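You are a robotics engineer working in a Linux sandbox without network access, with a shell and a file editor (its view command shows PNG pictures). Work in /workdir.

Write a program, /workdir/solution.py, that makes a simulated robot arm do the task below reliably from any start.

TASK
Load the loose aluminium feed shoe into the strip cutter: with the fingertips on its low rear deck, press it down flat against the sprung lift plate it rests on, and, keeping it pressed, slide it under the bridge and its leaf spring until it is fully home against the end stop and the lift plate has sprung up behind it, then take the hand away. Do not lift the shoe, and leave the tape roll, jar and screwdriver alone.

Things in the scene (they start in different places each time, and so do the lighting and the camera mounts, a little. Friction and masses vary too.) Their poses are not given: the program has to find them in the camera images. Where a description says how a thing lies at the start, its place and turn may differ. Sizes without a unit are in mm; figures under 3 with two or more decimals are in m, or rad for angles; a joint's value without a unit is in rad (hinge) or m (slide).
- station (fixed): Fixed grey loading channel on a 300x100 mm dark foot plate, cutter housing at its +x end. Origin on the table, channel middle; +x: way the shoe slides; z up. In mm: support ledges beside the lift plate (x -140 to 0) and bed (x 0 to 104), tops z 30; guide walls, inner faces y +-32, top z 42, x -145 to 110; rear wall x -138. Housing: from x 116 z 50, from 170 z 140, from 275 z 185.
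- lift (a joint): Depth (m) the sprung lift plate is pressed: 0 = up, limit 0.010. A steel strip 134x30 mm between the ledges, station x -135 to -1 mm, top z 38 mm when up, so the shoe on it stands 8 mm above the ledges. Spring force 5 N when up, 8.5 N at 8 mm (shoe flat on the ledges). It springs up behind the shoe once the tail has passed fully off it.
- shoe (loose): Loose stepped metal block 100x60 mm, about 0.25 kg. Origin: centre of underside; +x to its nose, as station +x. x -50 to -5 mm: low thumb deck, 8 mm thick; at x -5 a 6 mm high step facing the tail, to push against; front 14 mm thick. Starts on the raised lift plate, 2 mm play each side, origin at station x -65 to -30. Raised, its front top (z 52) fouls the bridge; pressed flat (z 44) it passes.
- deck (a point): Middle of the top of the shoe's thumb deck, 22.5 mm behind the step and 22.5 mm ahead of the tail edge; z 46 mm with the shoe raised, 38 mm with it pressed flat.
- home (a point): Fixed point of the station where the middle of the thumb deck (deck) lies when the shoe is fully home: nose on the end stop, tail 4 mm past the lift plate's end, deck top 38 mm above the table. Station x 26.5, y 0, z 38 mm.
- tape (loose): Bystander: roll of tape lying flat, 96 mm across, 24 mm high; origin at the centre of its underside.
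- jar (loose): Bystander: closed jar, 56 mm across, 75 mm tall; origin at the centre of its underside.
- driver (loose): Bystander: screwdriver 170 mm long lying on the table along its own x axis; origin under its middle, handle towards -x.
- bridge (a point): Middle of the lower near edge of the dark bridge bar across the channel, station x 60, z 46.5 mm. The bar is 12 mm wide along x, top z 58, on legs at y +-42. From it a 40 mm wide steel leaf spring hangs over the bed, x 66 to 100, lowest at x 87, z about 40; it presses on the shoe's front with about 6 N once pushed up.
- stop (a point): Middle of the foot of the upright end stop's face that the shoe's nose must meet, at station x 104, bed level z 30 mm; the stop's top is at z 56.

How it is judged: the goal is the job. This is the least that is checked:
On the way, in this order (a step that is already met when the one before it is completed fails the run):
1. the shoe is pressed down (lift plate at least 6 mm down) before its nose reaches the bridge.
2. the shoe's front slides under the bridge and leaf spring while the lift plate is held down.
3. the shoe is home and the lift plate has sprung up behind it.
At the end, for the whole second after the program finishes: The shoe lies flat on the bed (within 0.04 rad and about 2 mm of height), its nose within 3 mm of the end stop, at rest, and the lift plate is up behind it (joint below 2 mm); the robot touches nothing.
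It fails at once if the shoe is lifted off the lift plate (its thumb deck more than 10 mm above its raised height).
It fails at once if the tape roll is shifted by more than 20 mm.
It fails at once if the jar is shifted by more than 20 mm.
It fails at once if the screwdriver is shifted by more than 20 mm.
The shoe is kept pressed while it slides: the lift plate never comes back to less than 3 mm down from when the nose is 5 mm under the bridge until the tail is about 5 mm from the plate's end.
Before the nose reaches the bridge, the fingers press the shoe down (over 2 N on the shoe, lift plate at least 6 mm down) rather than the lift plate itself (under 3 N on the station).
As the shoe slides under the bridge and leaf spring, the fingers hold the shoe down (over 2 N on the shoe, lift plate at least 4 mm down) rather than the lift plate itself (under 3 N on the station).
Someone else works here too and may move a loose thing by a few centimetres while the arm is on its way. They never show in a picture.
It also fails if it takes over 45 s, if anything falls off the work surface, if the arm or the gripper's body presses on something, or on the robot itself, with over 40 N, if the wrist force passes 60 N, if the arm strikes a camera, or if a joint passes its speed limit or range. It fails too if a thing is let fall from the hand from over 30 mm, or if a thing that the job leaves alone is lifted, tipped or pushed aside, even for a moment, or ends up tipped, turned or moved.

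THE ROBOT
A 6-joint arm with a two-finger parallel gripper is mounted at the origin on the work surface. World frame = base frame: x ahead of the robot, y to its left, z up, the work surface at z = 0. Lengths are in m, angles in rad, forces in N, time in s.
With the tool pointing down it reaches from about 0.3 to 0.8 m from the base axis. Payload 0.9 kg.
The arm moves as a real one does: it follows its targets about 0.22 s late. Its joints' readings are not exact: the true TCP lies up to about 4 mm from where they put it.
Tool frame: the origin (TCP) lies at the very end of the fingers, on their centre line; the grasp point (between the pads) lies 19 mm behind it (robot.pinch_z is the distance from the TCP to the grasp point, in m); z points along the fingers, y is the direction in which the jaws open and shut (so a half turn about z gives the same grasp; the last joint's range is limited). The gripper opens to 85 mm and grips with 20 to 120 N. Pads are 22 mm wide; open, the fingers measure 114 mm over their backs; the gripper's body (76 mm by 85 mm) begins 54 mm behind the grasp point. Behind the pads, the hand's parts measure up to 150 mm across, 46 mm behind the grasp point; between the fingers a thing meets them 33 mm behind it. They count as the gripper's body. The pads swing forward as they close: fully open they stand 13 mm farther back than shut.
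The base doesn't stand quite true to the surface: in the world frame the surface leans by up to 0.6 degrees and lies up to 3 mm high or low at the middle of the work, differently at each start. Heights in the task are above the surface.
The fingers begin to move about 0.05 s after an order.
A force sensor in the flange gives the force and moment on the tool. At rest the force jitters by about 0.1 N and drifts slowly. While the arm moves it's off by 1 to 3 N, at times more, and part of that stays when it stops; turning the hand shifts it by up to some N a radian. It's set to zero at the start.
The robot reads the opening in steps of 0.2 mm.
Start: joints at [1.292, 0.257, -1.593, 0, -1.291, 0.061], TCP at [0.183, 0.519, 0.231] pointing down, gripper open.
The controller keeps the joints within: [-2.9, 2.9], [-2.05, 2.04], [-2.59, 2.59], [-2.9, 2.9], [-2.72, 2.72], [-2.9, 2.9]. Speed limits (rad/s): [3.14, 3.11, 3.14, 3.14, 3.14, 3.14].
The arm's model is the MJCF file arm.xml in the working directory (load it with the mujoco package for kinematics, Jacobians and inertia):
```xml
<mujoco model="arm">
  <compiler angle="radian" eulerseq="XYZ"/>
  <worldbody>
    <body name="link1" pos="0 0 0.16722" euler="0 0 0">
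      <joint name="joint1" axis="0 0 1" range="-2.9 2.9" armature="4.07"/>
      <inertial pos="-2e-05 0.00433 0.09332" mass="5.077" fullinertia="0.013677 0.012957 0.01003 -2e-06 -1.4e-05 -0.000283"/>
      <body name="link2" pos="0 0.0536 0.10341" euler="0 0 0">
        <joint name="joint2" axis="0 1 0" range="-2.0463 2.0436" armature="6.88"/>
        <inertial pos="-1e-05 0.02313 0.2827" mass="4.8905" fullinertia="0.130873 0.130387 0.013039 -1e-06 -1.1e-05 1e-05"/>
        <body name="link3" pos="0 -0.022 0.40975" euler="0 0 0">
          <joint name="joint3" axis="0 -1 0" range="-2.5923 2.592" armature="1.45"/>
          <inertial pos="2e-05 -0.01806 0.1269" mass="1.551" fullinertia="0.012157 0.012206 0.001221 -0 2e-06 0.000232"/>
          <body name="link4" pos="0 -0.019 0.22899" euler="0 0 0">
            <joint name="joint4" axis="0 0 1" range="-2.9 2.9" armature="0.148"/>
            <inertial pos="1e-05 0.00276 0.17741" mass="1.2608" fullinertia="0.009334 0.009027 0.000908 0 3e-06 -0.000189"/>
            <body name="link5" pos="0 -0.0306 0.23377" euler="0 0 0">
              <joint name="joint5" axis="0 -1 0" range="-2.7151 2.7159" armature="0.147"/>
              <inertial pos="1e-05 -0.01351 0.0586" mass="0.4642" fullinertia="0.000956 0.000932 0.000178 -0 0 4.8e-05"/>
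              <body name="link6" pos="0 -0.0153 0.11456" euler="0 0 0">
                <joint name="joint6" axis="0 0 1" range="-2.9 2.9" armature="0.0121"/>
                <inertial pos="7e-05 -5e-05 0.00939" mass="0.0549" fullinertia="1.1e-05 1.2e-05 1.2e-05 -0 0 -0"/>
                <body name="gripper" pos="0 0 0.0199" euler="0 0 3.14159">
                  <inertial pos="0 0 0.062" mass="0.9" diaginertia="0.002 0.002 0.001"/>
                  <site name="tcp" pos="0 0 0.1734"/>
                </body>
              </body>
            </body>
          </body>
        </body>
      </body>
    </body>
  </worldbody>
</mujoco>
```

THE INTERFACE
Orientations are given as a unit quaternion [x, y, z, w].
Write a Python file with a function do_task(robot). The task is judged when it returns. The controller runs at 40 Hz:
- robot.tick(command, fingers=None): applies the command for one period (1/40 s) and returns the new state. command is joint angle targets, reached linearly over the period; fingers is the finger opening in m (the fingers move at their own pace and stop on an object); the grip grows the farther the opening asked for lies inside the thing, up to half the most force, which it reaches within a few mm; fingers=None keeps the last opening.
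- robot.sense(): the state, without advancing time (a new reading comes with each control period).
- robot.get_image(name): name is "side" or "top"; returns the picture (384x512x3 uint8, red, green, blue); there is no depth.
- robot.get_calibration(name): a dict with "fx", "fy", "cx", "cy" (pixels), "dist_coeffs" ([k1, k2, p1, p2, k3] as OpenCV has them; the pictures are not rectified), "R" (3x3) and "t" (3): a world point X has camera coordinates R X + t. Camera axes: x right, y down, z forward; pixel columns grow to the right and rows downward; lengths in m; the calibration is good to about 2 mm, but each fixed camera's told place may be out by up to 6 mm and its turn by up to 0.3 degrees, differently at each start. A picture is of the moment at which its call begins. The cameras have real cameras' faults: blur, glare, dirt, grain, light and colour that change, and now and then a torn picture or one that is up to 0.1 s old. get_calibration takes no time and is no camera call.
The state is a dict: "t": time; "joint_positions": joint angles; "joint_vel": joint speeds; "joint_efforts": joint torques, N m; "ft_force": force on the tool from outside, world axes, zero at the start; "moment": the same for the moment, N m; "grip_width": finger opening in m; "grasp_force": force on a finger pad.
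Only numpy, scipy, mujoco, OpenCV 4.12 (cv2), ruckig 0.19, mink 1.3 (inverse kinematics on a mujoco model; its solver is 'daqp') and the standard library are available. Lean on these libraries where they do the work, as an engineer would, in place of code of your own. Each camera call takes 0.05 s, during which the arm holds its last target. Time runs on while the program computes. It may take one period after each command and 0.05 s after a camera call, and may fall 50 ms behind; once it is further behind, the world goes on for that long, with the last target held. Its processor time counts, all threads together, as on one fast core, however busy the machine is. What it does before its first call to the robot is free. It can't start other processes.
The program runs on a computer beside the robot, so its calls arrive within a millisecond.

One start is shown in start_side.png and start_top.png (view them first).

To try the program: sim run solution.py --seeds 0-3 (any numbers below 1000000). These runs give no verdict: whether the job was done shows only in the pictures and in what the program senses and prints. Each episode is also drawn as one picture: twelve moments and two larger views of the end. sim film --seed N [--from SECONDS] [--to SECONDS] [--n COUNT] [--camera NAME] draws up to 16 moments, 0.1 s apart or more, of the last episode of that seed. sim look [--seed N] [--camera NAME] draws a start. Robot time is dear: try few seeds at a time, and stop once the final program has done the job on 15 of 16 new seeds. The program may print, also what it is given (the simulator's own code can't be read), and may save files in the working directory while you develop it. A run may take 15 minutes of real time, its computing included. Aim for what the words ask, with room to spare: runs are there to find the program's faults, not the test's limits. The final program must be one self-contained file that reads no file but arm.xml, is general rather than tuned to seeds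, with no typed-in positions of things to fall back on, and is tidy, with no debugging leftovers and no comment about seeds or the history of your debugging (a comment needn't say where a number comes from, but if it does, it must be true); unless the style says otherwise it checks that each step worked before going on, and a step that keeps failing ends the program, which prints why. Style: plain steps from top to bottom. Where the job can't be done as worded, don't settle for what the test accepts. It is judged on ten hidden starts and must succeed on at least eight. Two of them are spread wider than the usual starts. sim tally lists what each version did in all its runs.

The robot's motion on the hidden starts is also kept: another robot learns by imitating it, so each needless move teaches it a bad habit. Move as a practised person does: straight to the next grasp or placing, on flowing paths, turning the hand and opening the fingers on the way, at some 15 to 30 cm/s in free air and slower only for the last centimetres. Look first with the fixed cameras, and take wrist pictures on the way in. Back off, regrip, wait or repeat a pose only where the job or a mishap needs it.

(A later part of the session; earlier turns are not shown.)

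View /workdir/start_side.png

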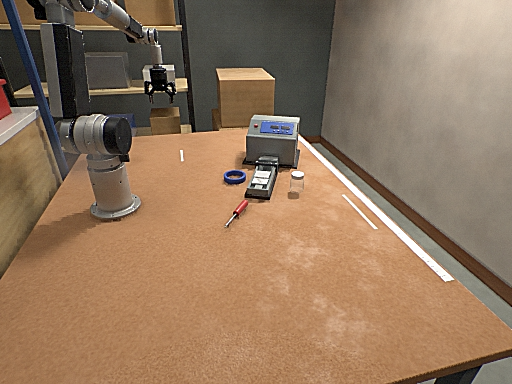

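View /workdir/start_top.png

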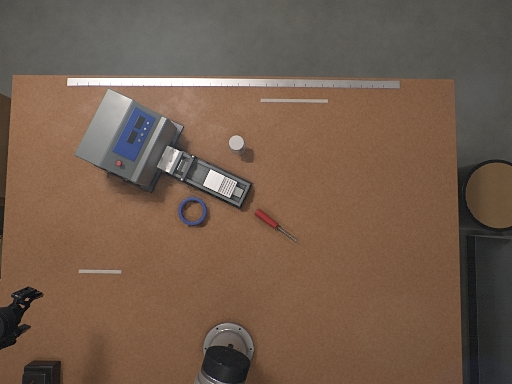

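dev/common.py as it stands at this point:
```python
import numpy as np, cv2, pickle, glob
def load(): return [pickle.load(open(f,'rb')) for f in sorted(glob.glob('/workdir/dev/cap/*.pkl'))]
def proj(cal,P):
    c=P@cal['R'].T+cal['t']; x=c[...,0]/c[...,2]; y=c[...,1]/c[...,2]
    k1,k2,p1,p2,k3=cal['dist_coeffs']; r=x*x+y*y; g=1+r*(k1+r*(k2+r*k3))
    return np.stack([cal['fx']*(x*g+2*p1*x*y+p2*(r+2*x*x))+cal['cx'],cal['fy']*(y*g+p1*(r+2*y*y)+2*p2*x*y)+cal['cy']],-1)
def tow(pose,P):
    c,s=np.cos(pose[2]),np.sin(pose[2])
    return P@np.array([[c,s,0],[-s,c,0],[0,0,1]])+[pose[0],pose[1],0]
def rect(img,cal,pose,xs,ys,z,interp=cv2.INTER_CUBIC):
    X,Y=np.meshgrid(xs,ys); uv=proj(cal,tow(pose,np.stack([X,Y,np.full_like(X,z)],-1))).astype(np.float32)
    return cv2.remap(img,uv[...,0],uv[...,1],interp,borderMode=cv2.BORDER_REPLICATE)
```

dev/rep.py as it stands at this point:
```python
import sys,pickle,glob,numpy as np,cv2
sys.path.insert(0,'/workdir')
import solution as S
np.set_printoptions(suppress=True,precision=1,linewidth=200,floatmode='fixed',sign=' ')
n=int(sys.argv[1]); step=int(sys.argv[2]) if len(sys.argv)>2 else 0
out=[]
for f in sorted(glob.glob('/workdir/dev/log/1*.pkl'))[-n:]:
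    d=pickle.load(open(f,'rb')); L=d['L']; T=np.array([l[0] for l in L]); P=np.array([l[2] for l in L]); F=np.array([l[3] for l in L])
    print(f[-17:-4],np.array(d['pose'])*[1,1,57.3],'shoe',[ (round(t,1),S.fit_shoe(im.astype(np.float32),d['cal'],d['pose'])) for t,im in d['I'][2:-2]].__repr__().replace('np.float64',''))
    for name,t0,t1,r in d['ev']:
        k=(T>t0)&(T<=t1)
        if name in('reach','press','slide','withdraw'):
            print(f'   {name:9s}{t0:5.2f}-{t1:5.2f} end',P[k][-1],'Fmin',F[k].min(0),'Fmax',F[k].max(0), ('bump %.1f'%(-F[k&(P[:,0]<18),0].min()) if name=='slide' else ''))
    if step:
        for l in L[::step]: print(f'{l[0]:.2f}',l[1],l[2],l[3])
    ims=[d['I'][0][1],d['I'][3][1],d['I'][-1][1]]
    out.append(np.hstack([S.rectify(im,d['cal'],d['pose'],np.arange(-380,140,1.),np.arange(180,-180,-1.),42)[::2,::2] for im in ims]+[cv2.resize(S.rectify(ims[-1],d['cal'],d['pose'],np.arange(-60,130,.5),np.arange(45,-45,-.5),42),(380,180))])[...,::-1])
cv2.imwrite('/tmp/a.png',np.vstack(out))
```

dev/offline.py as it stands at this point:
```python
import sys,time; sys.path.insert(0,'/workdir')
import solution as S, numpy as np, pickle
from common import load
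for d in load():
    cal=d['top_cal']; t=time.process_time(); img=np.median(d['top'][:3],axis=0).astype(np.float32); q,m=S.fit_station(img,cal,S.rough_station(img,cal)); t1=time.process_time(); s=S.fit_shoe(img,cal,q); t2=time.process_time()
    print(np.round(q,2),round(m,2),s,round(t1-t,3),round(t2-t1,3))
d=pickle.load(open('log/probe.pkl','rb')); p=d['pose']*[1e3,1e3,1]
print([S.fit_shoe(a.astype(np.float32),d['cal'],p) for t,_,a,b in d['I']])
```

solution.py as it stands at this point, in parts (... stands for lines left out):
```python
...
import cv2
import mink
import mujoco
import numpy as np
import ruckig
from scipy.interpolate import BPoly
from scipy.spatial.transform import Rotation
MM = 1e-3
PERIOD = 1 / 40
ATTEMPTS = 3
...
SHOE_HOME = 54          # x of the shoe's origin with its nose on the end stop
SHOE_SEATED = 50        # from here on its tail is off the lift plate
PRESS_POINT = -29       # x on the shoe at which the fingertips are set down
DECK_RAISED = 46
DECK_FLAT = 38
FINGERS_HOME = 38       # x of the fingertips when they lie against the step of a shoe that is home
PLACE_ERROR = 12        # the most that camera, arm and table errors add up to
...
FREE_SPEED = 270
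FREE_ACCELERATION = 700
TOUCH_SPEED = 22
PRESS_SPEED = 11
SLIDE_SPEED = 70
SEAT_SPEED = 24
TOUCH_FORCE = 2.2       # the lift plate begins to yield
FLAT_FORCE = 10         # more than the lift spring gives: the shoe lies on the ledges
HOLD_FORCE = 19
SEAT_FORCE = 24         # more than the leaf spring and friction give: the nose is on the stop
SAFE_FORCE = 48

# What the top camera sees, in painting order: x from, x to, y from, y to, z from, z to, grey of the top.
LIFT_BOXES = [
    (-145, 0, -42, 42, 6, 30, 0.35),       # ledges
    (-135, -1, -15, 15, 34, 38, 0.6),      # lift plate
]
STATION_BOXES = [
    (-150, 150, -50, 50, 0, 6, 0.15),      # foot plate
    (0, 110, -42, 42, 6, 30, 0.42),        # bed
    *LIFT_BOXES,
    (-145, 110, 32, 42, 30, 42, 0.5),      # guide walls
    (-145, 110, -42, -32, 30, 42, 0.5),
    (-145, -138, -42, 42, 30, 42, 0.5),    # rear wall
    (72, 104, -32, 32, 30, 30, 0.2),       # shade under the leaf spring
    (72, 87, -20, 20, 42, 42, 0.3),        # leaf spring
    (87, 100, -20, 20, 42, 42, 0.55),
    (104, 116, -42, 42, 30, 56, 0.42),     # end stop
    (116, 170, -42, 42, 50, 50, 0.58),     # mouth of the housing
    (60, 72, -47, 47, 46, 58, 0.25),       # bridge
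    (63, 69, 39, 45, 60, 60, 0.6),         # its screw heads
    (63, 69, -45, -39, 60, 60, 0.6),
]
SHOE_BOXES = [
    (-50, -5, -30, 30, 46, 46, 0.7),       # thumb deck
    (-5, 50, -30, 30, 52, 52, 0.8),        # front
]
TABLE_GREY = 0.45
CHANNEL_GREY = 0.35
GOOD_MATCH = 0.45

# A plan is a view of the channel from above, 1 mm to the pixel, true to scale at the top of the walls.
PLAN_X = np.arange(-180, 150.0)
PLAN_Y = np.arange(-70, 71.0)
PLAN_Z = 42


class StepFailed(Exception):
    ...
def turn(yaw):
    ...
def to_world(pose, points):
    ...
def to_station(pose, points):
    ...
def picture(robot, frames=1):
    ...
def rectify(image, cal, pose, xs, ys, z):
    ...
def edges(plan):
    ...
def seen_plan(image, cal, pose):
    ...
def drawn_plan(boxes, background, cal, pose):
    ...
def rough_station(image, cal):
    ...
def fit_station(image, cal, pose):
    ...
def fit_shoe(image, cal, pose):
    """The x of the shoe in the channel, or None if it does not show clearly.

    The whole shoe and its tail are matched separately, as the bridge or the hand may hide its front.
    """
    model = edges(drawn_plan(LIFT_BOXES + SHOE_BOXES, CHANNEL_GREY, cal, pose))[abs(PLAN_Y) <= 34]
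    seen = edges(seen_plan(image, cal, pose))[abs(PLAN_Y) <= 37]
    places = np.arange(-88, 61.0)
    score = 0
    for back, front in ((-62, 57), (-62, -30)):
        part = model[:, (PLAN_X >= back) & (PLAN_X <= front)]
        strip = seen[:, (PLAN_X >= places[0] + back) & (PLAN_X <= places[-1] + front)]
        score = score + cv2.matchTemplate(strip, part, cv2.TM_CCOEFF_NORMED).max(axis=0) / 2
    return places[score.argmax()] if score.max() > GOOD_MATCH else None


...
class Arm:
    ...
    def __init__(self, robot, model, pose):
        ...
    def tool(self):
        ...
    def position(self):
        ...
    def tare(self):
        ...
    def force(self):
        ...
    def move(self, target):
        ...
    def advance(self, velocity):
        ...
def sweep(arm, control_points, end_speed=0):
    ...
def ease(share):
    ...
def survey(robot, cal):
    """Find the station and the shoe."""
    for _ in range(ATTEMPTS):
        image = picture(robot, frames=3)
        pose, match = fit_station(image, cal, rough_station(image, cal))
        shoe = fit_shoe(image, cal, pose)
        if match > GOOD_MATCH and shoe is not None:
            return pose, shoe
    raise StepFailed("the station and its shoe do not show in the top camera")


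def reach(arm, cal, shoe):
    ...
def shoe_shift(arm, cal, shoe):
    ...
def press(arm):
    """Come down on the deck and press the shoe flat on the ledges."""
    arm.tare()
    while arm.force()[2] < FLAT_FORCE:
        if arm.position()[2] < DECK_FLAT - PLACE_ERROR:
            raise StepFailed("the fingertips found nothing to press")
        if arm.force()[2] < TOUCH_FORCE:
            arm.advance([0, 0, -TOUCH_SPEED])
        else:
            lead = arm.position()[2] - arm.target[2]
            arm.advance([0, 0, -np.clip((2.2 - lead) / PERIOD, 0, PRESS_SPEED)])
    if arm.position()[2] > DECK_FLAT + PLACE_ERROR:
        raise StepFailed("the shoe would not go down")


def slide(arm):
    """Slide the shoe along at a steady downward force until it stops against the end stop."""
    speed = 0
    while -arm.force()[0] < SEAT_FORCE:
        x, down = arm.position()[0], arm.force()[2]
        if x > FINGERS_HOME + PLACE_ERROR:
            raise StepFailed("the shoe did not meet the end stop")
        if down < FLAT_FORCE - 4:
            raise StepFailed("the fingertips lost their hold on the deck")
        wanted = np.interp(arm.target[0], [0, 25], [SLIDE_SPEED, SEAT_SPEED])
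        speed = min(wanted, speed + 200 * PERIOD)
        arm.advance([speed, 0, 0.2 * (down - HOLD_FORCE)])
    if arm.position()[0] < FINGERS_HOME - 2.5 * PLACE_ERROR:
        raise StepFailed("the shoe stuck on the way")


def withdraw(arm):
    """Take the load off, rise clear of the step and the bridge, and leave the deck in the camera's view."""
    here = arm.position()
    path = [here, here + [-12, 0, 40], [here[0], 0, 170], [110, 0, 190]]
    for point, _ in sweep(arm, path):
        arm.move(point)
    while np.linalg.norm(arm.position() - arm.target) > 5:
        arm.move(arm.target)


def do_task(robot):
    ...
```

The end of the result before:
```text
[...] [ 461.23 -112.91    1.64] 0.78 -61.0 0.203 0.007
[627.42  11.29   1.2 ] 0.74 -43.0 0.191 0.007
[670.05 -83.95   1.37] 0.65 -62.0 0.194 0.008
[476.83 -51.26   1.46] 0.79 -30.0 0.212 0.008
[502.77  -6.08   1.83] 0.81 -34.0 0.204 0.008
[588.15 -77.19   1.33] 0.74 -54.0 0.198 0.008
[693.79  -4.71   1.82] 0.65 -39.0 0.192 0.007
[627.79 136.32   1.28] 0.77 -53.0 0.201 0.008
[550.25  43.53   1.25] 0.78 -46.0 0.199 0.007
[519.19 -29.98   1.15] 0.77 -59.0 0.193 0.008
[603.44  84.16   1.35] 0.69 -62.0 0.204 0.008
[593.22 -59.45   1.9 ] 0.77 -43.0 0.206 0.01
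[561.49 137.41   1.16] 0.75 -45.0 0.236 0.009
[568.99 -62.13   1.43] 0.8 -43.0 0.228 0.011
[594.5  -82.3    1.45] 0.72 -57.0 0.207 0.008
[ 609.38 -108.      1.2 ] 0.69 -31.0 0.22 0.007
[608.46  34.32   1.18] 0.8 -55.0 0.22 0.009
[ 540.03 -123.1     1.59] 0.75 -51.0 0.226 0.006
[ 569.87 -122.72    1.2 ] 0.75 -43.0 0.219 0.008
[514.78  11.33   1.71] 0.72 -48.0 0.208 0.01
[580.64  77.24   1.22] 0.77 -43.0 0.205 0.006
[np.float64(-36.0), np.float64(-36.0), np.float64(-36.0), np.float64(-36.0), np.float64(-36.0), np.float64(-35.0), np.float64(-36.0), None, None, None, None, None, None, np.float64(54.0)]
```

```bash
cd /workdir; cat solution.py dev/wrap_tail.py > dev/logged.py; sim run dev/logged.py --seeds 1-3; python dev/rep.py 3; python dev/rep.py 1 3; python dev/rep.py 3 >/dev/null
```

View /tmp/a.png

```text
seed 1: ran (10.18 s, 0.06 s of it while the program computed)
  peaks (forces smoothed over 0.04 s; joint_speed as a share of its limit): {'wrist_N': 32.3, 'joint_speed': 0.34}
  printed:
    Stopped: the shoe does not show in the top camera, so its place could not be checked.
    log 1799218045.11
seed 2: ran (10.4 s, 0.05 s of it while the program computed)
  peaks (forces smoothed over 0.04 s; joint_speed as a share of its limit): {'wrist_N': 37.35, 'joint_speed': 0.19}
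  printed:
    Stopped: the shoe does not show in the top camera, so its place could not be checked.
    log 1799218044.71
seed 3: ran (11.55 s, 0.07 s of it while the program computed)
  peaks (forces smoothed over 0.04 s; joint_speed as a share of its limit): {'wrist_N': 36.12, 'joint_speed': 0.3}
  printed:
    Stopped: the shoe does not show in the top camera, so its place could not be checked.
    log 1799218045.51
seed 1 drawn, picture: /workdir/pics/film_28_1.png
seed 2 drawn, picture: /workdir/pics/film_28_2.png
seed 3 drawn, picture: /workdir/pics/film_28_3.png
3 run
1799218044.71 [ 627.4   11.3   69.0] shoe [(0.1, (-43.0)), (3.0, (-43.0)), (8.9, None)]
   reach     0.20- 3.62 end [-71.6   3.6  71.3] Fmin [-0.7 -1.3 -0.8] Fmax [ 1.3  1.1  1.5] 
   press     3.62- 4.97 end [-71.7  -0.7  39.6] Fmin [-0.5 -2.0 -0.4] Fmax [  1.2   0.8  11.8] 
   slide     4.97- 7.53 end [27.5 -2.7 40.3] Fmin [-24.9  -1.7  13.1] Fmax [  0.5   3.7  27.9] bump 10.9
   withdraw  7.53- 8.95 end [105.5  -0.3 188.7] Fmin [-27.7  -1.2  -1.2] Fmax [  0.7   3.8  28.9] 
1799218045.11 [ 544.0  166.0  113.3] shoe [(0.1, (-54.0)), (2.5, (-54.0)), (8.7, None)]
   reach     0.21- 3.18 end [-80.8   2.0  70.8] Fmin [-0.2 -3.6 -1.1] Fmax [ 2.6  0.5  2.0] 
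   press     3.18- 4.61 end [-83.1  -0.4  39.1] Fmin [-0.2 -1.3 -0.7] Fmax [  1.0   0.4  13.5] 
   slide     4.61- 7.33 end [29.5 -1.6 39.3] Fmin [-24.8  -1.7  13.8] Fmax [  1.8   3.9  32.7] bump 9.7
   withdraw  7.33- 8.73 end [ 106.2    0.1  187.4] Fmin [-28.5  -3.4  -0.9] Fmax [  1.2   0.6  22.0] 
1799218045.51 [ 461.2 -112.9   94.3] shoe [(0.1, (-61.0)), (3.2, (-62.0)), (10.1, None)]
   reach     0.23- 3.88 end [-86.4   2.7  71.6] Fmin [-0.5 -0.9 -1.3] Fmax [ 2.1  1.9  1.5] 
   press     3.88- 5.47 end [-90.2  -0.5  36.1] Fmin [-0.9 -1.5  0.1] Fmax [  0.9   0.7  13.7] 
   slide     5.47- 8.72 end [41.7 -1.1 36.3] Fmin [-24.8  -0.5  16.2] Fmax [  2.0   5.0  37.2] bump 11.2
   withdraw  8.72-10.10 end [ 106.1    0.3  187.0] Fmin [-30.1  -4.7  -1.2] Fmax [  0.6   1.0  18.5] 
1799218045.51 [ 461.2 -112.9   94.3] shoe [(0.1, (-61.0)), (3.2, (-62.0)), (10.1, None)]
   reach     0.23- 3.88 end [-86.4   2.7  71.6] Fmin [-0.5 -0.9 -1.3] Fmax [ 2.1  1.9  1.5] 
   press     3.88- 5.47 end [-90.2  -0.5  36.1] Fmin [-0.9 -1.5  0.1] Fmax [  0.9   0.7  13.7] 
   slide     5.47- 8.72 end [41.7 -1.1 36.3] Fmin [-24.8  -0.5  16.2] Fmax [  2.0   5.0  37.2] bump 11.2
   withdraw  8.72-10.10 end [ 106.1    0.3  187.0] Fmin [-30.1  -4.7  -1.2] Fmax [  0.6   1.0  18.5] 
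0.25 [ 650.0  230.5  230.7] [ 650.0  230.5  230.7] [ 0.2 -0.1  0.0]
0.33 [ 649.5  230.3  230.7] [ 650.0  230.5  230.8] [ 0.3 -0.1 -0.0]
0.40 [ 647.1  229.6  230.7] [ 650.1  230.5  230.7] [ 0.2 -0.2  0.2]
0.47 [ 641.4  227.8  230.7] [ 649.9  230.5  231.0] [ 0.4 -0.3  0.3]
0.55 [ 632.0  224.9  230.7] [ 648.0  230.5  230.9] [ 0.6 -0.2  0.4]
0.62 [ 618.9  220.8  230.7] [ 643.5  229.3  230.6] [ 1.4  0.3  0.2]
0.70 [ 602.3  215.6  230.5] [ 636.0  226.8  230.4] [ 1.4 -0.0  0.1]
0.78 [ 583.7  209.8  230.4] [ 625.2  223.2  230.4] [ 1.1  0.3 -0.4]
0.85 [ 564.4  203.8  230.1] [ 611.5  218.6  230.6] [ 2.1 -0.1 -0.8]
0.93 [ 545.1  197.8  229.8] [ 595.6  213.3  230.8] [ 1.4 -0.1 -0.4]
1.00 [ 525.8  191.8  229.4] [ 578.1  207.7  230.8] [ 1.1 -0.1 -0.5]
1.07 [ 506.4  185.8  228.9] [ 559.6  201.8  230.7] [ 1.1  0.1 -0.9]
1.15 [ 487.1  179.8  228.4] [ 540.8  195.7  230.5] [ 0.8  0.0 -0.6]
1.23 [ 467.8  173.7  227.7] [ 521.7  189.7  230.2] [ 0.4  0.1 -0.3]
1.30 [ 448.5  167.7  227.0] [ 502.5  183.7  229.7] [ 0.7  0.1 -0.2]
1.38 [ 429.1  161.7  226.2] [ 483.3  177.6  229.2] [ 0.3  0.3  0.9]
1.45 [ 409.8  155.7  225.2] [ 464.0  171.6  228.5] [ 0.3 -0.8  0.5]
1.52 [ 390.5  149.7  224.2] [ 444.7  165.5  227.7] [ 0.1  0.8 -0.6]
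1.60 [ 371.2  143.7  223.1] [ 425.5  159.5  226.8] [-0.0  0.6  0.8]
1.68 [ 351.9  137.6  221.8] [ 406.2  153.5  225.8] [ 0.5  0.2  0.3]
1.75 [ 332.6  131.6  220.4] [ 386.9  147.4  224.7] [-0.0 -0.8  0.9]
1.82 [ 313.4  125.6  218.9] [ 367.7  141.4  223.5] [ 0.4  0.0  0.1]
1.90 [ 294.1  119.6  217.2] [ 348.5  135.4  222.2] [ 0.0 -0.0 -1.0]
1.98 [ 274.8  113.6  215.4] [ 329.2  129.4  220.8] [-0.5 -0.2  0.3]
2.05 [ 255.6  107.6  213.4] [ 310.0  123.3  219.2] [ 1.0  1.0  0.3]
2.12 [ 236.4  101.7  211.2] [ 290.9  117.3  217.5] [ 0.6  0.9  0.4]
2.20 [ 217.2   95.7  208.9] [ 271.7  111.3  215.6] [ 1.3  0.4 -0.5]
2.27 [ 198.0   89.7  206.3] [ 252.6  105.3  213.8] [ 1.0 -0.6 -0.3]
2.35 [ 178.8   83.7  203.5] [ 233.5   99.1  212.8] [ 1.1 -0.5  0.1]
2.42 [ 159.7   77.8  200.4] [ 214.4   93.2  210.9] [ 0.3  0.1  1.5]
2.50 [ 140.7   71.8  197.0] [ 195.0   88.3  207.4] [ 0.2  0.1  0.2]
2.58 [ 121.7   65.9  193.3] [ 175.8   83.7  203.3] [ 0.5  1.0 -0.3]
2.65 [ 102.7   60.0  189.3] [ 156.9   77.9  200.1] [ 0.9 -0.8 -1.3]
2.73 [  83.9   54.1  184.9] [ 138.0   71.9  196.8] [ 1.1 -0.3 -0.6]
2.80 [  65.1   48.3  179.9] [ 119.1   65.9  193.2] [ 0.2 -0.1 -0.1]
2.88 [  46.5   42.5  174.5] [ 100.4   60.1  189.1] [ 0.2 -0.1 -0.2]
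2.95 [  28.0   36.8  168.4] [  81.7   54.2  184.7] [ 0.6  0.6 -0.6]
3.02 [   9.8   31.1  161.6] [  63.1   48.4  179.7] [ 0.4  0.8 -0.0]
3.10 [ -8.0  25.5 153.8] [  44.6   42.6  174.2] [ 0.2  1.9  0.2]
3.17 [-25.4  20.1 145.0] [  26.3   36.9  168.0] [ 1.6  0.7 -0.1]
3.30 [-52.6  11.7 126.9] [ -3.4  27.6 155.9] [-0.1 -0.0  0.1]
3.38 [-66.9   7.2 113.6] [-19.2  22.9 147.9] [ 0.6  0.7  0.1]
3.45 [-78.1   3.7  99.1] [-35.7  17.3 138.0] [ 1.1  0.9  0.5]
3.52 [-85.0   1.5  85.1] [-51.4  12.4 125.8] [ 0.3  0.5  0.2]
3.60 [-88.4   0.5  73.7] [-64.5   8.8 112.1] [ 0.5  0.8  0.5]
3.67 [-89.6   0.1  65.7] [-74.3   6.2  98.5] [-0.2  0.0  0.2]
3.75 [-89.9   0.0  61.2] [-80.8   4.7  86.3] [ 0.7 -0.0  0.1]
3.83 [-90.0   0.0  58.8] [-84.7   3.6  76.5] [ 0.6 -0.1 -0.5]
3.90 [-90.0   0.0  57.5] [-87.0   2.3  69.5] [-0.0  0.1  0.1]
3.98 [-90.0   0.0  55.8] [-88.2   1.3  64.6] [-0.0 -0.0  0.4]
4.05 [-90.0   0.0  54.2] [-88.9   0.7  61.3] [-0.2  0.3  0.4]
4.12 [-90.0   0.0  52.5] [-89.3   0.2  58.8] [ 0.1  0.4  0.7]
4.20 [-90.0   0.0  50.9] [-89.6  -0.2  56.8] [ 0.1 -0.2  0.5]
4.28 [-90.0   0.0  49.2] [-89.9  -0.6  54.9] [ 0.2 -0.0  0.4]
4.35 [-90.0   0.0  47.6] [-90.2  -0.9  53.2] [-0.1  0.6  0.2]
4.42 [-90.0   0.0  45.9] [-90.4  -1.3  51.6] [ 0.1  0.4  0.7]
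4.50 [-90.0   0.0  44.3] [-90.7  -1.7  50.1] [ 0.3  0.5  0.7]
4.58 [-90.0   0.0  42.6] [-90.8  -1.9  48.5] [ 0.3  0.1  0.7]
4.65 [-90.0   0.0  41.0] [-90.6  -1.4  46.5] [ 0.5  0.3  0.7]
4.72 [-90.0   0.0  39.3] [-90.4  -0.9  44.5] [ 0.5  0.2  0.6]
4.80 [-90.0   0.0  38.2] [-90.4  -0.9  42.9] [ 0.4  0.3  2.4]
4.88 [-90.0   0.0  38.2] [-90.4  -0.9  41.3] [ 0.9 -0.2  3.3]
4.95 [-90.0   0.0  38.2] [-90.3  -0.9  40.1] [ 0.4 -0.5  3.8]
5.03 [-90.0   0.0  37.4] [-90.4  -0.9  39.5] [ 0.0 -0.9  3.9]
5.10 [-90.0   0.0  36.9] [-90.3  -0.8  39.0] [-0.7 -1.3  4.5]
5.17 [-90.0   0.0  36.3] [-90.3  -0.7  38.4] [-0.8 -1.0  4.6]
5.25 [-90.0   0.0  35.7] [-90.3  -0.6  37.8] [-0.8 -1.0  4.9]
5.33 [-90.0   0.0  35.2] [-90.2  -0.4  37.1] [-0.7 -1.2  5.2]
5.40 [-90.0   0.0  34.5] [-90.2  -0.5  36.5] [-0.9 -1.2  5.5]
5.47 [-90.0   0.0  34.0] [-90.2  -0.5  36.1] [ 0.5 -0.1 13.7]
5.55 [-89.2   0.0  33.9] [-90.2  -0.5  36.1] [  0.7   0.1  17.0]
5.62 [-87.4   0.0  33.9] [-90.2  -0.5  36.1] [  1.4   1.4  18.0]
5.70 [-84.4   0.0  33.9] [-90.2  -0.5  36.1] [  1.9   1.7  21.2]
5.78 [-80.2   0.0  34.0] [-90.2  -0.5  36.0] [  0.8   2.5  30.0]
5.85 [-75.1   0.0  34.2] [-90.1  -0.6  36.0] [-5.3  5.0 37.2]
5.92 [-69.9   0.0  34.4] [-88.5  -1.4  36.0] [-8.1  3.5 33.6]
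6.00 [-64.6   0.0  34.6] [-84.7  -1.9  36.1] [-8.0  1.1 30.8]
6.08 [-59.4   0.0  34.8] [-79.9  -1.9  36.0] [-8.0  0.5 29.8]
6.15 [-54.1   0.0  35.0] [-74.8  -1.9  36.1] [-7.8  0.4 28.3]
6.22 [-48.9   0.0  35.1] [-69.5  -1.8  36.1] [-7.6  0.6 27.8]
6.30 [-43.6   0.0  35.2] [-64.2  -1.7  36.1] [-7.2  0.3 27.0]
6.38 [-38.4   0.0  35.3] [-58.9  -1.6  36.1] [-6.4  0.4 25.8]
6.45 [-33.1   0.0  35.4] [-53.5  -1.5  36.1] [-7.1  0.3 25.9]
6.53 [-27.9   0.0  35.5] [-48.2  -1.4  36.1] [-6.6  0.7 25.4]
6.60 [-22.6   0.0  35.6] [-42.9  -1.3  36.1] [-6.4  0.2 25.6]
6.67 [-17.4   0.0  35.7] [-37.5  -1.3  36.2] [-6.2  0.3 24.6]
6.75 [-12.1   0.0  35.8] [-32.2  -1.2  36.2] [-6.0 -0.2 24.2]
6.83 [-6.9  0.0 35.9] [-26.9  -1.2  36.2] [-6.6  0.5 23.4]
6.90 [-1.6  0.0 36.0] [-21.6  -1.1  36.2] [-6.3  0.4 23.2]
6.97 [  3.5   0.0  36.0] [-16.3  -1.0  36.2] [-5.9  0.4 23.0]
7.05 [  8.1   0.0  36.1] [-10.9  -1.0  36.2] [-6.4  0.1 22.9]
7.12 [ 12.0   0.0  36.1] [-5.8 -1.0 36.2] [-6.0  0.1 22.1]
7.20 [ 15.5   0.0  36.2] [-1.1 -1.0 36.2] [-8.8  0.6 21.5]
7.28 [ 18.4   0.0  36.2] [ 3.0 -1.1 36.2] [-10.5   0.3  20.7]
7.35 [ 21.0   0.0  36.2] [ 6.7 -1.0 36.2] [-10.1   0.5  20.8]
7.42 [ 23.3   0.0  36.3] [10.2 -1.0 36.2] [-9.2  0.4 20.7]
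7.50 [ 25.2   0.0  36.3] [13.1 -1.0 36.3] [-7.3 -0.2 21.1]
7.58 [ 27.0   0.0  36.3] [15.9 -0.9 36.3] [-8.2 -0.2 20.4]
7.65 [ 28.8   0.0  36.3] [18.2 -0.9 36.2] [-8.4  0.1 20.9]
7.72 [ 30.6   0.0  36.4] [20.2 -0.8 36.3] [-8.5  0.4 21.0]
7.80 [ 32.4   0.0  36.4] [22.2 -0.8 36.3] [-8.9  0.5 20.5]
7.88 [ 34.2   0.0  36.4] [24.0 -0.8 36.2] [-8.6  0.2 20.9]
7.95 [ 36.0   0.0  36.4] [25.9 -0.8 36.2] [-8.4  0.5 20.8]
8.03 [ 37.8   0.0  36.4] [26.5 -1.2 36.3] [-18.6  -0.4  16.9]
8.10 [ 39.6   0.0  36.4] [27.9 -1.1 36.3] [-18.2  -0.5  17.1]
8.18 [ 41.4   0.0  36.4] [29.6 -1.1 36.3] [-17.8  -0.4  16.9]
8.25 [ 43.2   0.0  36.4] [31.3 -1.1 36.3] [-18.3   0.1  17.3]
8.32 [ 45.0   0.0  36.3] [33.1 -1.0 36.3] [-18.7   0.2  18.0]
8.40 [ 46.8   0.0  36.3] [34.9 -1.0 36.3] [-19.3   0.3  18.2]
8.47 [ 48.6   0.0  36.3] [36.6 -1.1 36.3] [-19.2   0.3  18.4]
8.55 [ 50.4   0.0  36.3] [38.3 -1.0 36.3] [-19.4   0.2  18.3]
8.62 [ 52.2   0.0  36.3] [40.1 -1.0 36.3] [-19.2   0.2  18.5]
8.70 [ 54.0   0.0  36.3] [41.7 -1.1 36.3] [-21.4   0.6  17.9]
8.78 [41.7 -1.1 36.4] [41.8 -1.1 36.3] [-30.1   0.5  15.5]
8.85 [41.4 -1.1 37.4] [41.7 -1.1 36.3] [-23.2  -0.3  15.1]
8.93 [40.6 -1.1 40.8] [41.6 -1.1 36.3] [-11.1  -2.9  18.5]
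9.00 [39.2 -1.1 47.9] [41.5 -1.0 36.3] [-3.4 -3.3 14.0]
9.07 [38.0 -1.0 59.0] [ 41.1   0.8  36.7] [-1.2 -2.8 -0.5]
9.15 [37.7 -0.9 74.0] [ 40.9   4.4  40.1] [-0.2  0.4 -1.2]
9.22 [39.3 -0.8 92.2] [ 39.7   3.5  49.5] [ 0.2  0.2 -1.1]
9.30 [ 43.2  -0.6 111.6] [ 39.0   2.0  62.8] [-0.5  0.5 -0.3]
9.38 [ 49.5  -0.5 130.9] [ 39.0   1.7  78.2] [ 0.2  0.8 -0.3]
9.45 [ 58.5  -0.3 148.9] [ 40.4   1.6  95.3] [-0.8  1.0  0.2]
9.53 [ 70.0  -0.2 164.5] [  44.7    1.4  113.3] [-1.3 -0.0  0.7]
9.60 [ 82.4  -0.1 176.0] [  51.5    1.1  131.0] [-0.9  0.3  0.9]
9.68 [ 93.6  -0.0 183.3] [  60.7    0.8  147.3] [-1.0  0.5  0.5]
9.75 [102.2  -0.0 187.3] [  71.2    0.6  160.8] [-0.2 -0.3  0.7]
9.82 [107.4  -0.0 189.2] [  81.7    0.6  171.0] [-0.0  0.3  0.7]
9.90 [109.6  -0.0 189.9] [  91.4    0.5  178.3] [-0.2  0.2  0.7]
9.97 [110.0  -0.0 190.0] [  99.0    0.4  183.1] [ 0.1  0.1  0.2]
10.05 [ 110.0    0.0  190.0] [ 104.0    0.3  185.9] [ 0.6  0.2 -0.2]
```

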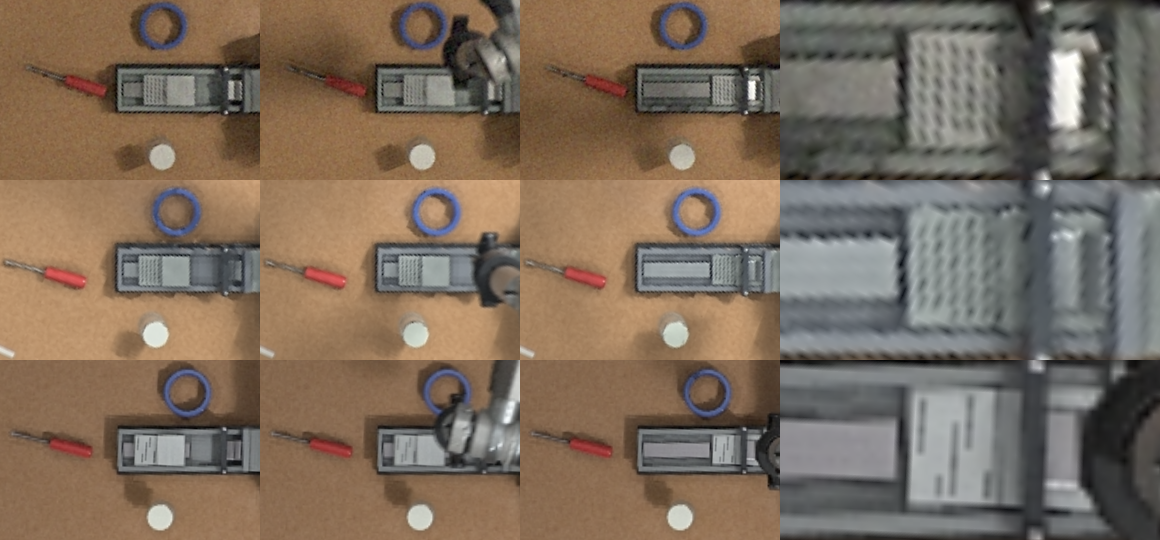

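```bash
cd /workdir/dev; cat > sc.py <<'E'
import sys,glob,pickle; sys.path.insert(0,'/workdir')
from solution import *
def sc(image,cal,pose):
    model = edges(drawn_plan(LIFT_BOXES + SHOE_BOXES, CHANNEL_GREY, cal, pose))[abs(PLAN_Y) <= 34]
    seen = edges(seen_plan(image, cal, pose))[abs(PLAN_Y) <= 37]
    places = np.arange(-88, 61.0); R=[]
    for back, front in ((-62, 57), (-62, -30),(-62,-10)):
        part = model[:, (PLAN_X >= back) & (PLAN_X <= front)]
        strip = seen[:, (PLAN_X >= places[0] + back) & (PLAN_X <= places[-1] + front)]
        R.append(cv2.matchTemplate(strip, part, cv2.TM_CCOEFF_NORMED).max(axis=0))
    s=(R[0]+R[1])/2; k=s.argmax(); o=abs(places-places[k])>8
    return f'{places[k]:4.0f} sum {s[k]:.2f}/{s[o].max():.2f} '+' '.join(f'| {r[k]:.2f} best {places[r.argmax()]:4.0f} {r[o].max():.2f}' for r in R)
if __name__=='__main__':
  for f in sorted(glob.glob('log/1*.pkl')):
    d=pickle.load(open(f,'rb'))
    for t,im in d['I'][3:-2]: print(f[-10:-4],f'{t:5.1f}',sc(im.astype(np.float32),d['cal'],d['pose']))
  d=pickle.load(open('log/probe.pkl','rb')); p=d['pose']*[1e3,1e3,1]
  for t,_,a,b in d['I'][4:]: print('probe ',f'{t:5.1f}',sc(a.astype(np.float32),d['cal'],p))
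E
python sc.py
```

```text
044.71   3.0  -43 sum 0.63/0.27 | 0.54 best  -45 0.17 | 0.72 best  -43 0.52 | 0.66 best  -43 0.54
044.71   8.9   55 sum 0.35/0.13 | 0.15 best   38 0.31 | 0.55 best   55 0.15 | 0.48 best   55 0.01
045.11   2.5  -54 sum 0.77/0.52 | 0.74 best  -54 0.51 | 0.79 best  -53 0.54 | 0.77 best  -54 0.62
045.11   8.7   53 sum 0.38/0.09 | 0.27 best   52 0.18 | 0.49 best   54 0.10 | 0.43 best   54 0.01
045.51   3.2  -62 sum 0.65/0.31 | 0.52 best  -62 0.24 | 0.78 best  -61 0.57 | 0.73 best  -62 0.55
045.51  10.1   55 sum 0.39/0.15 | 0.25 best   39 0.33 | 0.53 best   55 -0.02 | 0.48 best   55 0.05
probe    2.5  -36 sum 0.74/0.45 | 0.66 best  -36 0.29 | 0.83 best  -35 0.67 | 0.79 best  -35 0.72
probe    2.9  -35 sum 0.62/0.17 | 0.39 best  -35 0.13 | 0.84 best  -36 0.24 | 0.79 best  -36 0.19
probe    3.2  -36 sum 0.50/0.26 | 0.31 best  -36 0.16 | 0.69 best  -36 0.42 | 0.55 best  -36 0.28
probe    3.6  -35 sum 0.32/0.28 | 0.22 best  -34 0.16 | 0.41 best   17 0.43 | 0.34 best  -36 0.31
probe    3.9  -35 sum 0.35/0.21 | 0.24 best  -35 0.17 | 0.46 best  -35 0.36 | 0.35 best  -35 0.27
probe    4.3  -35 sum 0.34/0.22 | 0.23 best  -35 0.17 | 0.44 best  -35 0.39 | 0.34 best  -35 0.30
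probe    4.9  -35 sum 0.35/0.23 | 0.25 best  -35 0.17 | 0.44 best  -35 0.39 | 0.34 best  -35 0.30
probe    8.5  -35 sum 0.27/0.26 | 0.22 best  -35 0.16 | 0.33 best   50 0.43 | 0.27 best   49 0.32
probe   17.7   55 sum 0.38/0.09 | 0.19 best   53 0.20 | 0.57 best   55 0.15 | 0.43 best   55 0.11
probe   19.9   54 sum 0.48/0.11 | 0.29 best    9 0.31 | 0.67 best   54 0.15 | 0.62 best   55 0.11
```

```bash
cd /workdir/dev; cat > sc2.py <<'E'
import sys,glob,pickle; sys.path.insert(0,'/workdir')
import solution as S, numpy as np, sc
from common import load
cases=[]
for d in load():
    cal=d['top_cal']; img=d['top'][0].astype(np.float32); q,m=S.fit_station(img,cal,S.rough_station(img,cal)); cases.append((img,cal,q))
for f in sorted(glob.glob('log/1*.pkl')):
    d=pickle.load(open(f,'rb'))
    for t,im in d['I'][3:-2]: cases.append((im.astype(np.float32),d['cal'],d['pose']))
B=list(S.SHOE_BOXES)
r=[]
for extra in ([],[(-54,-50,-15,15,38,38,.35)],[(-54,-50,-15,15,38,38,.25),(-8,-5,-30,30,46,46,.5)]):
    sc.SHOE_BOXES=extra[:1]+B[:1]+extra[1:]+B[1:]; r.append([sc.sc(*c)[:19] for c in cases])
for x in zip(*r): print(*x)
E
python sc2.py
```

```text
 -36 sum 0.74/0.46   -36 sum 0.75/0.49   -36 sum 0.74/0.48 
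 -54 sum 0.78/0.48   -54 sum 0.74/0.53   -54 sum 0.71/0.51 
 -43 sum 0.77/0.45   -43 sum 0.75/0.45   -43 sum 0.72/0.42 
 -61 sum 0.75/0.32   -61 sum 0.75/0.36   -62 sum 0.74/0.36 
 -43 sum 0.71/0.34   -43 sum 0.72/0.39   -43 sum 0.71/0.39 
 -62 sum 0.78/0.50   -62 sum 0.77/0.51   -63 sum 0.75/0.49 
 -30 sum 0.76/0.36   -30 sum 0.71/0.40   -30 sum 0.68/0.39 
 -34 sum 0.80/0.47   -35 sum 0.75/0.50   -35 sum 0.72/0.48 
 -54 sum 0.81/0.34   -54 sum 0.78/0.38   -54 sum 0.75/0.37 
 -39 sum 0.73/0.41   -40 sum 0.69/0.44   -40 sum 0.66/0.44 
 -53 sum 0.82/0.36   -53 sum 0.78/0.41   -53 sum 0.74/0.39 
 -46 sum 0.76/0.46   -47 sum 0.73/0.50   -47 sum 0.72/0.48 
 -59 sum 0.74/0.33   -59 sum 0.69/0.38   -60 sum 0.66/0.37 
 -62 sum 0.76/0.48   -62 sum 0.75/0.51   -62 sum 0.72/0.48 
 -43 sum 0.79/0.31   -43 sum 0.75/0.34   -43 sum 0.72/0.34 
 -45 sum 0.82/0.43   -45 sum 0.78/0.50   -45 sum 0.75/0.47 
 -43 sum 0.77/0.36   -44 sum 0.76/0.38   -44 sum 0.73/0.37 
 -57 sum 0.70/0.52   -57 sum 0.72/0.54   -57 sum 0.71/0.53 
 -31 sum 0.77/0.38   -31 sum 0.73/0.41   -31 sum 0.70/0.39 
 -55 sum 0.80/0.36   -55 sum 0.79/0.42   -55 sum 0.76/0.41 
 -51 sum 0.79/0.38   -51 sum 0.76/0.42   -51 sum 0.72/0.42 
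 -43 sum 0.75/0.46   -43 sum 0.72/0.51   -44 sum 0.69/0.50 
 -48 sum 0.74/0.41   -48 sum 0.71/0.44   -48 sum 0.68/0.42 
 -43 sum 0.84/0.46   -43 sum 0.82/0.50   -43 sum 0.79/0.48 
 -43 sum 0.63/0.27   -44 sum 0.64/0.33   -44 sum 0.64/0.33 
  55 sum 0.35/0.13    54 sum 0.49/0.11    54 sum 0.52/0.10 
 -54 sum 0.77/0.52   -54 sum 0.74/0.60   -54 sum 0.72/0.58 
  53 sum 0.38/0.09    54 sum 0.57/0.06    54 sum 0.61/0.07 
 -62 sum 0.65/0.31   -62 sum 0.65/0.37   -62 sum 0.64/0.37 
  55 sum 0.39/0.15    54 sum 0.53/0.11    54 sum 0.56/0.10
```

```bash
cd /workdir; python - <<'E'
s=open('solution.py').read()
s=s.replace('''SHOE_BOXES = [
''','''SHOE_BOXES = [
    (-54, -50, -15, 15, 38, 38, 0.38),     # shade behind the tail
''')
s=s.replace('''GOOD_MATCH = 0.45
''','''STATION_MATCH = 0.45    # least correlation that counts as seen
SHOE_MATCH = 0.35
''')
s=s.replace("score.max() > GOOD_MATCH","score.max() > SHOE_MATCH").replace("match > GOOD_MATCH","match > STATION_MATCH")
s=s.replace('''        raise StepFailed("the shoe would not go down")
''','''        raise StepFailed("the shoe would not go down")
    arm.target[2] = arm.position()[2] - HOLD_DEPTH
''')
s=s.replace("np.clip((2.2 - lead)","np.clip((PRESS_LEAD - lead)")
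s=s.replace('''SAFE_FORCE = 48
''','''SAFE_FORCE = 48
PRESS_LEAD = 2.2        # how far the target may run ahead while pressing; the arm gives about 1 mm to 12 N
HOLD_DEPTH = 1.3        # how far it lies below the flat deck as the slide begins
''')
s=s.replace("0.2 * (down - HOLD_FORCE)","0.25 * (down - HOLD_FORCE)")
s=s.replace("[here[0], 0, 170], [110, 0, 190]]","[here[0], 0, 125], [85, 0, 150]]")
open('solution.py','w').write(s)
E
cat solution.py dev/wrap_tail.py > dev/logged.py; sim run dev/logged.py --seeds 4-9 | grep -v drawn; python dev/rep.py 6
```

View /tmp/a.png

```text
seed 4: ran (11.02 s, 0.05 s of it while the program computed)
  peaks (forces smoothed over 0.04 s; joint_speed as a share of its limit): {'wrist_N': 33.09, 'joint_speed': 0.2}
  printed:
    The shoe is home: seen at x = 54 mm, home is 54 mm.
    log 1799218140.63
seed 5: ran (11.52 s, 0.07 s of it while the program computed)
  peaks (forces smoothed over 0.04 s; joint_speed as a share of its limit): {'wrist_N': 34.67, 'joint_speed': 0.21}
  printed:
    The shoe is home: seen at x = 55 mm, home is 54 mm.
    log 1799218141.32
seed 6: ran (10.23 s, 0.06 s of it while the program computed)
  peaks (forces smoothed over 0.04 s; joint_speed as a share of its limit): {'wrist_N': 30.35, 'joint_speed': 0.25}
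  printed:
    The shoe is home: seen at x = 54 mm, home is 54 mm.
    log 1799218139.13
seed 7: ran (11.13 s, 0.06 s of it while the program computed)
  peaks (forces smoothed over 0.04 s; joint_speed as a share of its limit): {'wrist_N': 34.51, 'joint_speed': 0.21}
  printed:
    The shoe is home: seen at x = 54 mm, home is 54 mm.
    log 1799218141.39
seed 8: ran (10.32 s, 0.07 s of it while the program computed)
  peaks (forces smoothed over 0.04 s; joint_speed as a share of its limit): {'wrist_N': 31.54, 'joint_speed': 0.31}
  printed:
    The shoe is home: seen at x = 54 mm, home is 54 mm.
    log 1799218154.48
seed 9: ran (11.1 s, 0.05 s of it while the program computed)
  peaks (forces smoothed over 0.04 s; joint_speed as a share of its limit): {'wrist_N': 31.25, 'joint_speed': 0.27}
  printed:
    The shoe is home: seen at x = 54 mm, home is 54 mm.
    log 1799218155.93
6 run
1799218139.13 [476.8 -51.3  83.8] shoe [(0.1, (-30.0)), (2.9, (-30.0)), (8.8, (54.0))]
   reach     0.21- 3.56 end [-56.7   2.8  71.9] Fmin [-1.3 -0.9 -1.7] Fmax [ 1.3  2.0  1.7] 
   press     3.56- 4.81 end [-59.0  -0.5  42.4] Fmin [-0.4 -1.3 -0.2] Fmax [  0.6   0.6  13.0] 
   slide     4.81- 7.58 end [41.2 -0.4 42.5] Fmin [-24.4  -4.0  11.3] Fmax [  0.9   1.7  31.0] bump 9.0
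   withdraw  7.58- 8.78 end [  81.8    0.3  146.9] Fmin [-28.4  -5.0  -1.6] Fmax [  0.6   0.6  12.6] 
1799218140.63 [ 630.4 -112.1   68.3] shoe [(0.1, (-43.0)), (3.4, (-43.0)), (9.6, (54.0))]
   reach     0.20- 3.98 end [-70.7   4.2  73.4] Fmin [-0.6 -2.0 -1.4] Fmax [ 1.7  1.2  1.5] 
   press     3.98- 5.22 end [-71.8  -0.7  42.5] Fmin [-0.4 -1.6 -0.3] Fmax [  1.2   0.9  11.3] 
   slide     5.22- 8.38 end [41.3 -1.9 42.0] Fmin [-24.6  -1.7  11.9] Fmax [  1.1   0.6  21.6] bump 11.2
   withdraw  8.38- 9.57 end [  81.9    0.2  146.9] Fmin [-26.9  -3.2  -0.8] Fmax [  1.1   0.5  26.5] 
1799218141.32 [670.1 -84.0  78.8] shoe [(0.1, (-62.0)), (3.4, (-63.0)), (10.1, (55.0))]
   reach     0.22- 4.09 end [-89.6   3.6  71.0] Fmin [-0.9 -1.0 -0.9] Fmax [ 1.6  1.7  2.1] 
   press     4.09- 5.49 end [-91.0  -0.5  38.4] Fmin [-0.1 -1.3 -0.4] Fmax [  1.0   0.9  10.6] 
   slide     5.49- 8.87 end [39.3 -1.6 39.4] Fmin [-25.2  -0.9  11.3] Fmax [  0.7   1.4  33.7] bump 8.7
   withdraw  8.87-10.07 end [  81.8    0.1  146.8] Fmin [-27.2  -2.2  -1.4] Fmax [  1.4   2.1  21.2] 
1799218141.39 [588.1 -77.2  76.0] shoe [(0.1, (-54.0)), (3.2, (-54.0)), (9.7, (54.0))]
   reach     0.21- 3.86 end [-81.2   4.1  72.7] Fmin [-1.0 -1.1 -1.1] Fmax [ 1.6  1.4  1.3] 
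   press     3.86- 5.23 end [-82.9  -0.6  40.8] Fmin [-0.5 -1.5 -0.1] Fmax [  1.1   0.8  11.5] 
   slide     5.23- 8.48 end [41.2 -1.4 41.9] Fmin [-25.1  -1.6  12.3] Fmax [  1.2   1.2  26.4] bump 10.0
   withdraw  8.48- 9.68 end [  81.9    0.1  146.9] Fmin [-28.2  -1.9  -1.3] Fmax [  1.4   2.0  26.1] 
1799218154.48 [502.8  -6.1 104.8] shoe [(0.1, (-35.0)), (2.9, (-34.0)), (8.9, (54.0))]
   reach     0.22- 3.52 end [-61.3   2.1  71.6] Fmin [-2.7 -2.8 -1.2] Fmax [ 1.6  0.7  1.1] 
   press     3.52- 4.82 end [-64.2  -0.5  39.3] Fmin [-0.7 -1.3 -0.6] Fmax [  0.9   0.3  13.6] 
   slide     4.82- 7.67 end [40.7 -1.2 39.2] Fmin [-24.2  -1.1  15.7] Fmax [  1.4   2.9  30.2] bump 8.9
   withdraw  7.67- 8.87 end [  81.8    0.2  146.9] Fmin [-27.8  -4.0  -1.1] Fmax [  1.1   1.0  19.7] 
1799218155.93 [693.8  -4.7 104.3] shoe [(0.1, (-39.0)), (3.3, (-40.0)), (9.7, (54.0))]
   reach     0.20- 3.90 end [-66.3   3.1  72.5] Fmin [-0.5 -1.3 -1.1] Fmax [ 2.2  0.8  1.0] 
   press     3.90- 5.47 end [-69.1  -0.3  37.8] Fmin [-0.3 -1.9  0.2] Fmax [  1.3   0.2  11.3] 
   slide     5.47- 8.47 end [37.7 -0.1 37.6] Fmin [-24.5  -1.3  12.0] Fmax [  1.3   1.8  27.6] bump 9.7
   withdraw  8.47- 9.65 end [ 81.4  -0.1 146.7] Fmin [-27.4  -3.9  -1.5] Fmax [  1.0   0.8  19.8]
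```

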